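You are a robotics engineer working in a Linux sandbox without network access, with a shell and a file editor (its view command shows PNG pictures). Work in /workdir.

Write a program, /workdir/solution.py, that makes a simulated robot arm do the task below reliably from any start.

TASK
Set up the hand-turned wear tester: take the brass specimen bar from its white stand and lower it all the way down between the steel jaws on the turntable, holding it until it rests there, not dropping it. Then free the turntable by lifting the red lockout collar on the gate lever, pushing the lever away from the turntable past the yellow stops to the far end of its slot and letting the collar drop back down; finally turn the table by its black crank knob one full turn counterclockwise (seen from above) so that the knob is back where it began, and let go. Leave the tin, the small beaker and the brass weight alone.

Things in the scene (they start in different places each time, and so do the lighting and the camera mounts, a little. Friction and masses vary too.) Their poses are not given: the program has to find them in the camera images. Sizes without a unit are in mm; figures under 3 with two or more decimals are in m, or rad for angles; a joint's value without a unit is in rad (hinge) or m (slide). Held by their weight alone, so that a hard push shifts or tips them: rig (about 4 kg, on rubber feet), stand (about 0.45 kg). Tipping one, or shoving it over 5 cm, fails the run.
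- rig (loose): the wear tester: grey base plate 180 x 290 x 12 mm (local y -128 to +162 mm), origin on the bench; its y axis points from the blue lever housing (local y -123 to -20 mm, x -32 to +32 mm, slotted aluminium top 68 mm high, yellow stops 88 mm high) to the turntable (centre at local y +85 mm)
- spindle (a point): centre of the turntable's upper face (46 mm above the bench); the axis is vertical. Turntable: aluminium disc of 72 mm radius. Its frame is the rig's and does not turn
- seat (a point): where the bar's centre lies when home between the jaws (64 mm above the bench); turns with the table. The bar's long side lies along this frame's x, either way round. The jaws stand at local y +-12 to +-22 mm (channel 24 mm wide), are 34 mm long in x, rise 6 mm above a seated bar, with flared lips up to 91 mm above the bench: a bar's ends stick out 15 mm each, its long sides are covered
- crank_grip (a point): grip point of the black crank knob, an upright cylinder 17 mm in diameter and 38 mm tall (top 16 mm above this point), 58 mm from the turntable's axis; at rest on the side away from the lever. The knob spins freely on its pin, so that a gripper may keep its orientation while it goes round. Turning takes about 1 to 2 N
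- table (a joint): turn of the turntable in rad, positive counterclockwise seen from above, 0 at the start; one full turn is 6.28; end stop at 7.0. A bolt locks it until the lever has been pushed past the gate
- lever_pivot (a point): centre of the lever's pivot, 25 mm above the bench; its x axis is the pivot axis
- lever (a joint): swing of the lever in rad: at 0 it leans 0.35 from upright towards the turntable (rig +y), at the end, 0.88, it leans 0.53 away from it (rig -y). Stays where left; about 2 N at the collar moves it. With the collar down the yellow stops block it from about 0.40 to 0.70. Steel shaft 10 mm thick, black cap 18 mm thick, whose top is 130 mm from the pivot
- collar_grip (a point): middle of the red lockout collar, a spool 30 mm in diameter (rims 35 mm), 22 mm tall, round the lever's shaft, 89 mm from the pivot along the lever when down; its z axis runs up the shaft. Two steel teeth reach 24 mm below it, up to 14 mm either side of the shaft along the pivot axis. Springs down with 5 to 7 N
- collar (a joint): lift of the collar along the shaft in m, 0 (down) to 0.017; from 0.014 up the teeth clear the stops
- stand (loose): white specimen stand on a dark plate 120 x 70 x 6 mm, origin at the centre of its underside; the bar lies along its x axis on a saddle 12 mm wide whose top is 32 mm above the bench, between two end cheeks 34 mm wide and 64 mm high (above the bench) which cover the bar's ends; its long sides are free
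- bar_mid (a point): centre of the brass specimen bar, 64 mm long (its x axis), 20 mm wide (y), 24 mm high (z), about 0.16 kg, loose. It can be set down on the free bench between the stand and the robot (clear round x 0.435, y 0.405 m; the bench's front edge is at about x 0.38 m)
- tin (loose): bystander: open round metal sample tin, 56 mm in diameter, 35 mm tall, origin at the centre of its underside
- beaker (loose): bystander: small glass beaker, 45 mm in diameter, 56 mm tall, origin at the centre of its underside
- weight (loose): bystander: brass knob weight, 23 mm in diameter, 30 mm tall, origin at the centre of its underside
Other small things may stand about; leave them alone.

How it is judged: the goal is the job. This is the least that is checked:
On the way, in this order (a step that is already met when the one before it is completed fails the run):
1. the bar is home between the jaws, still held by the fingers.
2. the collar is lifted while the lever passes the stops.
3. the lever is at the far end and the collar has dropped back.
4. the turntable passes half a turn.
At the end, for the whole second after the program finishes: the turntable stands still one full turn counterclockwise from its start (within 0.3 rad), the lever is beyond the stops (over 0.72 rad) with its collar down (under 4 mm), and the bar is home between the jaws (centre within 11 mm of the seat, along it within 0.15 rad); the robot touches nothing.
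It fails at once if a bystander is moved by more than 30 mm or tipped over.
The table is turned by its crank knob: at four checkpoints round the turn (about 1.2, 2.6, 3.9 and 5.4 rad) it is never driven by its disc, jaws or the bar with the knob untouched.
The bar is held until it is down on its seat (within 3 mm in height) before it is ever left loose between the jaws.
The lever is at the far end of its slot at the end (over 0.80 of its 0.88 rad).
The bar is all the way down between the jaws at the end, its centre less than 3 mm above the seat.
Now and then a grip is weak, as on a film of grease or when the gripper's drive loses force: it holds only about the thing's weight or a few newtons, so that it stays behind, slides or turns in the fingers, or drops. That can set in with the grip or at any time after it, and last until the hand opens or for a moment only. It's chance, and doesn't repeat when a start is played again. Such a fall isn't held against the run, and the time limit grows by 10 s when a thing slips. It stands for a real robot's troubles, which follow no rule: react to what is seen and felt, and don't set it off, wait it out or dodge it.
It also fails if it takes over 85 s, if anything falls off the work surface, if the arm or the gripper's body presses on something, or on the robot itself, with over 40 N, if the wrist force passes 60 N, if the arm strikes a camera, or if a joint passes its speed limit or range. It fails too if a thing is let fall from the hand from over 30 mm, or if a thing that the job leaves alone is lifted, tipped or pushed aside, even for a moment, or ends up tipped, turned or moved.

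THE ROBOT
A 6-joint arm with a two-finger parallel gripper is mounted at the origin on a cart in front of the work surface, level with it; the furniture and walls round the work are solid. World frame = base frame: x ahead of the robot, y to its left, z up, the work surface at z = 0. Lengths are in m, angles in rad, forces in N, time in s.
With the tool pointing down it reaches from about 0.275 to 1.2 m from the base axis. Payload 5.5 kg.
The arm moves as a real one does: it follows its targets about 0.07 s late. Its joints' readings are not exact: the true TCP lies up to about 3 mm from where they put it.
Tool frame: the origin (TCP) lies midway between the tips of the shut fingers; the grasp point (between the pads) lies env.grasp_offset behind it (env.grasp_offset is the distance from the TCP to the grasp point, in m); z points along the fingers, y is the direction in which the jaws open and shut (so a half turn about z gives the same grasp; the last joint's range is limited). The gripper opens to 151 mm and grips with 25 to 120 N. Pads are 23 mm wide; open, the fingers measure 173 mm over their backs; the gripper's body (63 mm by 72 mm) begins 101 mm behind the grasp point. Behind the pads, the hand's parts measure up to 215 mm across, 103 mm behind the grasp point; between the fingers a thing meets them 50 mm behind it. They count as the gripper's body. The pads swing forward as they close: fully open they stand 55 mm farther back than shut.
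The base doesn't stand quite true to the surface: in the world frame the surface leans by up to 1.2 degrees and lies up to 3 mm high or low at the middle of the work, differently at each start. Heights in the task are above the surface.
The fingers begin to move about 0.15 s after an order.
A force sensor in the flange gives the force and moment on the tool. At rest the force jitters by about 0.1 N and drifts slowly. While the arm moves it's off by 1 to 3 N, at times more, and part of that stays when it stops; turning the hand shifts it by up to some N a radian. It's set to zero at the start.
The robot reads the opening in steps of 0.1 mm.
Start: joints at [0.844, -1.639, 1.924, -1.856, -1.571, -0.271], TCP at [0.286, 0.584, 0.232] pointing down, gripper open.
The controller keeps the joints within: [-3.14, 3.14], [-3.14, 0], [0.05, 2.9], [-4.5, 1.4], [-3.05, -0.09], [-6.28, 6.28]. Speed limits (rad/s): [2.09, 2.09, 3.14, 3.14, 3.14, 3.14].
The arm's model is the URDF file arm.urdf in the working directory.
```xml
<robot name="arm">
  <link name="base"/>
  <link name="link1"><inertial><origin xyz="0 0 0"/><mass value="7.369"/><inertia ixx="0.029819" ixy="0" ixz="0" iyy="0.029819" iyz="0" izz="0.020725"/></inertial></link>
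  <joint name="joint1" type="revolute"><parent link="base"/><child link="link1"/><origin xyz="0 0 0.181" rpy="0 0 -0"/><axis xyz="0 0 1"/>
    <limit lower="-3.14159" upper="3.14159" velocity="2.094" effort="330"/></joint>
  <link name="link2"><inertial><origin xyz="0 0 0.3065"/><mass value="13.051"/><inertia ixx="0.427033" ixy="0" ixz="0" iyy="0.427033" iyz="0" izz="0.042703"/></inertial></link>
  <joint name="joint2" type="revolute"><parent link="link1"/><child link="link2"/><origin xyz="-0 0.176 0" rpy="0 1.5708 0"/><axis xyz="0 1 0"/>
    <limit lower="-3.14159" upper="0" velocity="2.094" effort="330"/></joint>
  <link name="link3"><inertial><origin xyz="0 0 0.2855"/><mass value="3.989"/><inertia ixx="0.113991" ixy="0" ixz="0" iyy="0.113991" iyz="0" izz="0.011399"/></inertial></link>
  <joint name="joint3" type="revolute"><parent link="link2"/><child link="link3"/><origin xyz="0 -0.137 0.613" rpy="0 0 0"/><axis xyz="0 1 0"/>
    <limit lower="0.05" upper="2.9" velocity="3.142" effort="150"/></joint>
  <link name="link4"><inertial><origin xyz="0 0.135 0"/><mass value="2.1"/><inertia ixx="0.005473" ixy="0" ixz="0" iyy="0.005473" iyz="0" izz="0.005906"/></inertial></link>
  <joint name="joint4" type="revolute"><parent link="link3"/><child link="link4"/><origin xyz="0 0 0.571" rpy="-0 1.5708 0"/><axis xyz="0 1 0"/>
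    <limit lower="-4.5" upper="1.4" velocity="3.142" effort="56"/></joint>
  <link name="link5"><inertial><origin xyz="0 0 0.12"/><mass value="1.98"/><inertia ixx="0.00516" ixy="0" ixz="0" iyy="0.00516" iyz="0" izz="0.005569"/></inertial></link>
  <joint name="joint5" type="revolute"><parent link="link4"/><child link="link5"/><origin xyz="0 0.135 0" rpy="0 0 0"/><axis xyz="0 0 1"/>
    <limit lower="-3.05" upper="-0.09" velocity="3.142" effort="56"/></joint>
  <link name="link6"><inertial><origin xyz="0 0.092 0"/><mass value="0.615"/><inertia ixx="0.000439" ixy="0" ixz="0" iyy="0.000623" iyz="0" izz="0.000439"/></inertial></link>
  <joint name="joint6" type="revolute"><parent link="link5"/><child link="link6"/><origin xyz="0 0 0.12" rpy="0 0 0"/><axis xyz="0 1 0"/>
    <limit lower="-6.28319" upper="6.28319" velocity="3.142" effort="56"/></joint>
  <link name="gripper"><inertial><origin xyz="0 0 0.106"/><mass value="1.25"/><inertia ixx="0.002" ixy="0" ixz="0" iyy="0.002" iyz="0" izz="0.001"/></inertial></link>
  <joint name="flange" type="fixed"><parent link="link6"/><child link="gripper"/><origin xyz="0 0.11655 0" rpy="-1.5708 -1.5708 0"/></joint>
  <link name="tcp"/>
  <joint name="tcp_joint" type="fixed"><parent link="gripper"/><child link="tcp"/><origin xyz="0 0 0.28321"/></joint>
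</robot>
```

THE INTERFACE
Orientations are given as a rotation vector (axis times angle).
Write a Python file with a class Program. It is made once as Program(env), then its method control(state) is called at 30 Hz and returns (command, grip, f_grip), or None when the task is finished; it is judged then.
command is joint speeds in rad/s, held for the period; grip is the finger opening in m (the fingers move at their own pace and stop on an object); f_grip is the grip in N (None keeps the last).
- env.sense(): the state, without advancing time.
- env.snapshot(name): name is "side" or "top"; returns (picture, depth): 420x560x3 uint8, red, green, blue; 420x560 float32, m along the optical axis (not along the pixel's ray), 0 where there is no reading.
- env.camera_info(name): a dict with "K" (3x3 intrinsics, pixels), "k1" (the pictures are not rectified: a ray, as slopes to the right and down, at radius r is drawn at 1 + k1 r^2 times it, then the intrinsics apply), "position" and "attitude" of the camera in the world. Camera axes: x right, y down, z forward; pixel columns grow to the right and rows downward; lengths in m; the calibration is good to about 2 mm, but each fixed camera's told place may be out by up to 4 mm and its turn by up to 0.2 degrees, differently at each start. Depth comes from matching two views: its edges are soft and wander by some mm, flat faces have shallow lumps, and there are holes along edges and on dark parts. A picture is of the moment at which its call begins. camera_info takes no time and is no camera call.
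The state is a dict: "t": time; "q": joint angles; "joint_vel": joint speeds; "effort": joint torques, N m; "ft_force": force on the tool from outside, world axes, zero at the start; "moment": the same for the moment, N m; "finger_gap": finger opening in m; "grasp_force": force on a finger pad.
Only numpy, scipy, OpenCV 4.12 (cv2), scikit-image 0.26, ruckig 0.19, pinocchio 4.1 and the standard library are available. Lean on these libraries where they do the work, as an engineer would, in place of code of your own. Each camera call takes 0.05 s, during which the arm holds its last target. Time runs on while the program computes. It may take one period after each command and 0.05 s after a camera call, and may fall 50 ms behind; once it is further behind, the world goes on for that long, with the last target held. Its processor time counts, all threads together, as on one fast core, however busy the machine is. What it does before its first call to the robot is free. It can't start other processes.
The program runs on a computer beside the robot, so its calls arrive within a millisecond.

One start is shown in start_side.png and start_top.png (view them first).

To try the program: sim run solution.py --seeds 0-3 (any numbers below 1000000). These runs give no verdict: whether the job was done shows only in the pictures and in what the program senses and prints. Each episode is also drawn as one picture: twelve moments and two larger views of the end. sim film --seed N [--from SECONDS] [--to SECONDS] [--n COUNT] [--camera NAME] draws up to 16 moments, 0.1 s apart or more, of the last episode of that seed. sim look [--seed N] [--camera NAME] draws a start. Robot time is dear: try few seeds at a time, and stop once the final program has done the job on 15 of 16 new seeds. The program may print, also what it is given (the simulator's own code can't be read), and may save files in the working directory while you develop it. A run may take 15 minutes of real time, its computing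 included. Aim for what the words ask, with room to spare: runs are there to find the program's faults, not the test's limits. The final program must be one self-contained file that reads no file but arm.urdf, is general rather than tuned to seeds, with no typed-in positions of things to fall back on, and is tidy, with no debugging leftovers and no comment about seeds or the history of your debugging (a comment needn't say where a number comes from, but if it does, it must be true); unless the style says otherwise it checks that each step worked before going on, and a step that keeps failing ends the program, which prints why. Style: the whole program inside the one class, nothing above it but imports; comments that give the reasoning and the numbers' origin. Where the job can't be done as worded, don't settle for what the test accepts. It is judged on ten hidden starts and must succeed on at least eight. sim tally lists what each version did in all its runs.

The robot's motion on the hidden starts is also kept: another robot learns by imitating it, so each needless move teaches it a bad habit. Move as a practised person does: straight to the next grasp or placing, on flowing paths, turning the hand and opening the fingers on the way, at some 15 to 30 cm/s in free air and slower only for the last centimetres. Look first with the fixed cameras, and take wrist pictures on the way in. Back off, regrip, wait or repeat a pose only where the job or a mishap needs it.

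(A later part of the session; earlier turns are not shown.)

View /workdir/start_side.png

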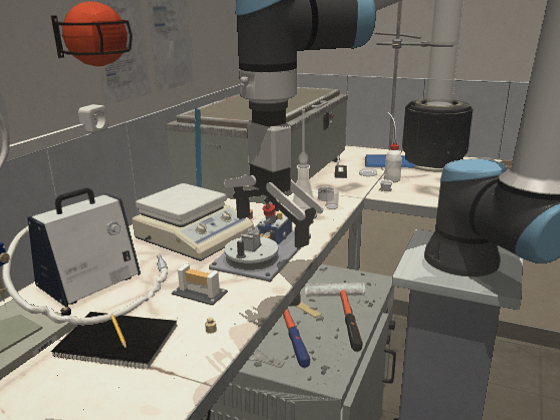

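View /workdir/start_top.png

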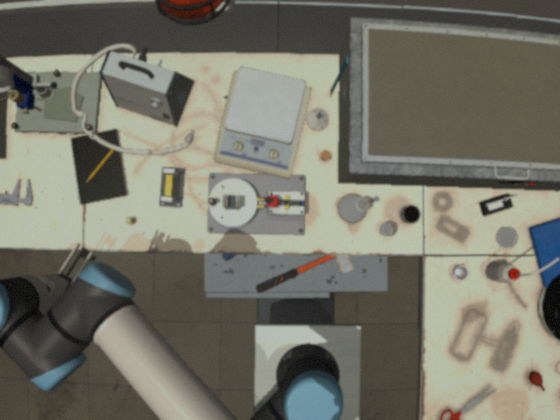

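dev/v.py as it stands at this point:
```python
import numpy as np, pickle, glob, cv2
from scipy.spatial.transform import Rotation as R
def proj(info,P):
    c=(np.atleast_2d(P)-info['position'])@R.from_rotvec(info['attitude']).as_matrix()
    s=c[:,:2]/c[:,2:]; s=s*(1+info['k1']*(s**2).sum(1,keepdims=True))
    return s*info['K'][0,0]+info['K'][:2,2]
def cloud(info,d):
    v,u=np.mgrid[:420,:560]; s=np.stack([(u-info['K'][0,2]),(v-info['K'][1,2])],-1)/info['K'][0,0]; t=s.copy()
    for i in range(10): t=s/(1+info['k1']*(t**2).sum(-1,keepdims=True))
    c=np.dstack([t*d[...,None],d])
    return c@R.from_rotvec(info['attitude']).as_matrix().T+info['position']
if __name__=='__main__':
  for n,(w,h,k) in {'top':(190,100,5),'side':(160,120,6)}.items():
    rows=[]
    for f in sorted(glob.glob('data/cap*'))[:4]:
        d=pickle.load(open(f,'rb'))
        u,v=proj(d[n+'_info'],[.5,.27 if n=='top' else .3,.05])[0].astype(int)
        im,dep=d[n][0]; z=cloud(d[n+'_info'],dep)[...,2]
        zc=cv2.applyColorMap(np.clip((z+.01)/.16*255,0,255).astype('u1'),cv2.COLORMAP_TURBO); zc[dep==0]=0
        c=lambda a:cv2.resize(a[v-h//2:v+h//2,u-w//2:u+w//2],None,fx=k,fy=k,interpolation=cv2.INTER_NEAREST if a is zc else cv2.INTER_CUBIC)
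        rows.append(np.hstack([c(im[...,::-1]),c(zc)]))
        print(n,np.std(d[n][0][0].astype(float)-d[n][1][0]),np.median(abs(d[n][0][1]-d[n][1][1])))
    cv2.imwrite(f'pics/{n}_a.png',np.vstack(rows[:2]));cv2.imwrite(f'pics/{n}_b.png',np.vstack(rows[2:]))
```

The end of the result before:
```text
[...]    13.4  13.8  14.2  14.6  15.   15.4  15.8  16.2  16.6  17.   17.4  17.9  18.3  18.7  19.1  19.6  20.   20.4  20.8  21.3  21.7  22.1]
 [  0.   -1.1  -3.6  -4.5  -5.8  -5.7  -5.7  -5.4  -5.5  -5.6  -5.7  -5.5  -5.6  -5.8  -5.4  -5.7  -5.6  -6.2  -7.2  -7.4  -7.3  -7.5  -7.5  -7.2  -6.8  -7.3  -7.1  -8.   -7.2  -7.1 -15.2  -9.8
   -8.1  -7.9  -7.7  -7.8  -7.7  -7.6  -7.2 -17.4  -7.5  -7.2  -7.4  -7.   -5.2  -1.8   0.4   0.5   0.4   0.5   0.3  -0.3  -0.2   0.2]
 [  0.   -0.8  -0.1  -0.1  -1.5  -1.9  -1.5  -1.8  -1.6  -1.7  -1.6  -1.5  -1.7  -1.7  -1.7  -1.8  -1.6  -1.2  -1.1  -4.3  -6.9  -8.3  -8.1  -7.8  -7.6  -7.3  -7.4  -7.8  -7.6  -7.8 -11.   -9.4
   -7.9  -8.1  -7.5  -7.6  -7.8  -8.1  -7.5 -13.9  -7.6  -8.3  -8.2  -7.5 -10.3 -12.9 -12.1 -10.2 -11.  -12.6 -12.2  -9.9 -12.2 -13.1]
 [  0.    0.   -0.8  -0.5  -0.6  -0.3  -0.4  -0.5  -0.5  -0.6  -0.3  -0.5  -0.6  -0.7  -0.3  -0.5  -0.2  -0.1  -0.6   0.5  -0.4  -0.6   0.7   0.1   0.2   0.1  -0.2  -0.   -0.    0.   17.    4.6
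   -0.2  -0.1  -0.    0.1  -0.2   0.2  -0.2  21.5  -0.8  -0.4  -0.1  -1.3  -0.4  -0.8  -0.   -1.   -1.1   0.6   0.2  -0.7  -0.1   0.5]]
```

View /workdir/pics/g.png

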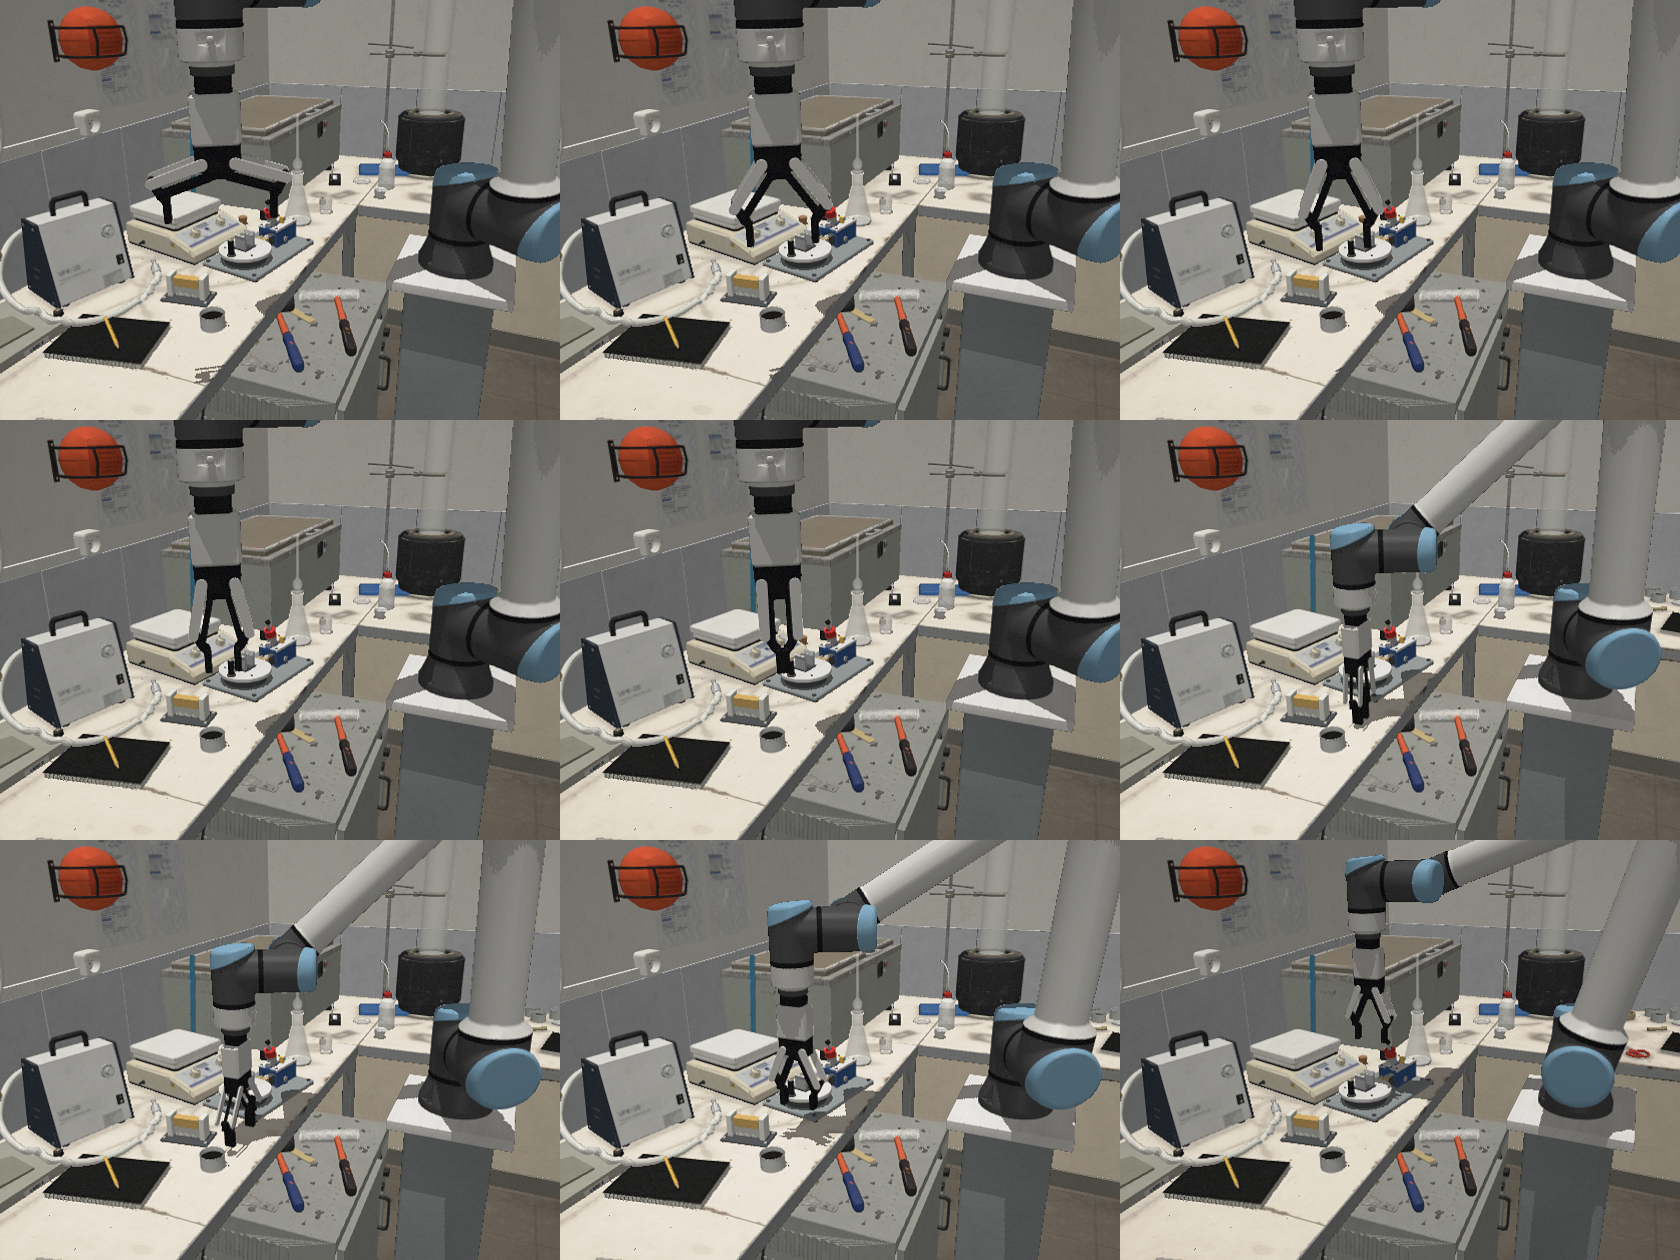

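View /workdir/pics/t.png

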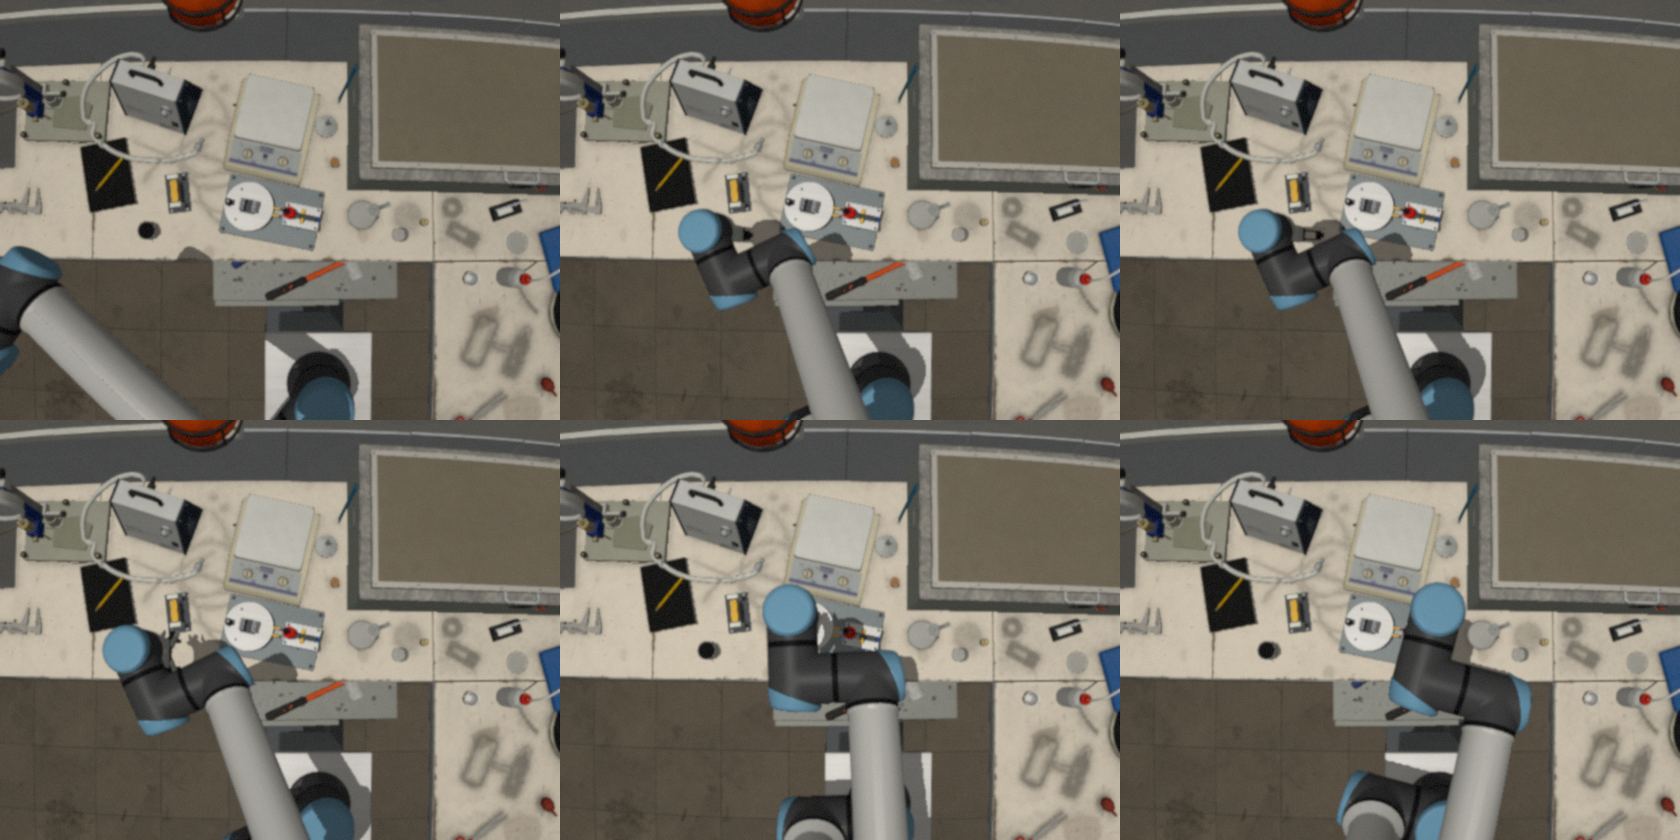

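```bash
cd /workdir; cat > dev/p3.py <<'E'
import sys; sys.path.insert(0,'dev')
from v import *
np.set_printoptions(precision=2,suppress=True,linewidth=200)
def plane(P):
    P=P.reshape(-1,3); P=P[(P[:,0]>.4)&(P[:,0]<.85)&(P[:,1]>-.3)&(P[:,1]<.75)&(abs(P[:,2])<.025)]
    A=np.c_[P[:,0]-.5,P[:,1]-.25,np.ones(len(P))]; m=np.ones(len(P),bool)
    for t in (.012,.008,.006,.005,.005,.005):
        c=np.linalg.lstsq(A[m],P[m,2],rcond=None)[0]; m=abs(A@c-P[:,2])<t
    return c
L,P,I=pickle.load(open('data/probe.pkl','rb'))
for n in I: c=plane(cloud(I[n],P[0][n][1])); print(n,c*1e3,c@[-.065,.155,1]*1e3)
rows=[]
for f in sorted(glob.glob('data/cap*')):
    d=pickle.load(open(f,'rb')); r=[]
    for n in ('top','side'):
        dep=np.median([x[1] for x in d[n]],0); C=cloud(d[n+'_info'],dep); c=plane(C); print(n,c*1e3,end=' ')
        h=C[...,2]-(C[...,0]-.5)*c[0]-(C[...,1]-.25)*c[1]-c[2]
        r.append(cv2.applyColorMap(np.clip((h+.01)/.02*255,0,255).astype('u1'),cv2.COLORMAP_TURBO))
    print(); rows.append(np.vstack(r))
cv2.imwrite('pics/h.png',np.hstack(rows))
# hand profile: picture resampled in the tool's y-z plane, 1 px = 0.5 mm
out=[]
for p in P[:4]:
    y,z=np.meshgrid(np.arange(-.12,.12,.0005),np.arange(-.2,.01,.0005)); T=p['T']
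    W=np.c_[0*y.ravel(),y.ravel(),z.ravel()]@T[:3,:3].T+T[:3,3]
    uv=proj(I['side'],W).reshape(*y.shape,2).astype('f4'); im=cv2.remap(p['side'][0],uv[...,0],uv[...,1],cv2.INTER_CUBIC)[...,::-1].copy()
    im[::40,::4]=(0,255,0); im[::4,::40]=(0,255,0); out.append(im)
cv2.imwrite('pics/hand.png',np.hstack(out))
E
python3 dev/p3.py
```

View /workdir/pics/h.png

View /workdir/pics/hand.png

```text
side [-1.55  9.02 -3.51] -2.007520697322355
top [-0.64 11.58  3.3 ] 5.134515299485672
top [-17.25   1.2   -1.47] side [-15.01  -5.15   1.32] 
top [18.4   2.95 -4.33] side [20.61 -0.36  2.84] 
top [ 5.58 15.15  3.19] side [ 9.18 14.83 -2.69] 
top [-0.33 11.27  3.02] side [ 0.01 10.1  -3.77]
```

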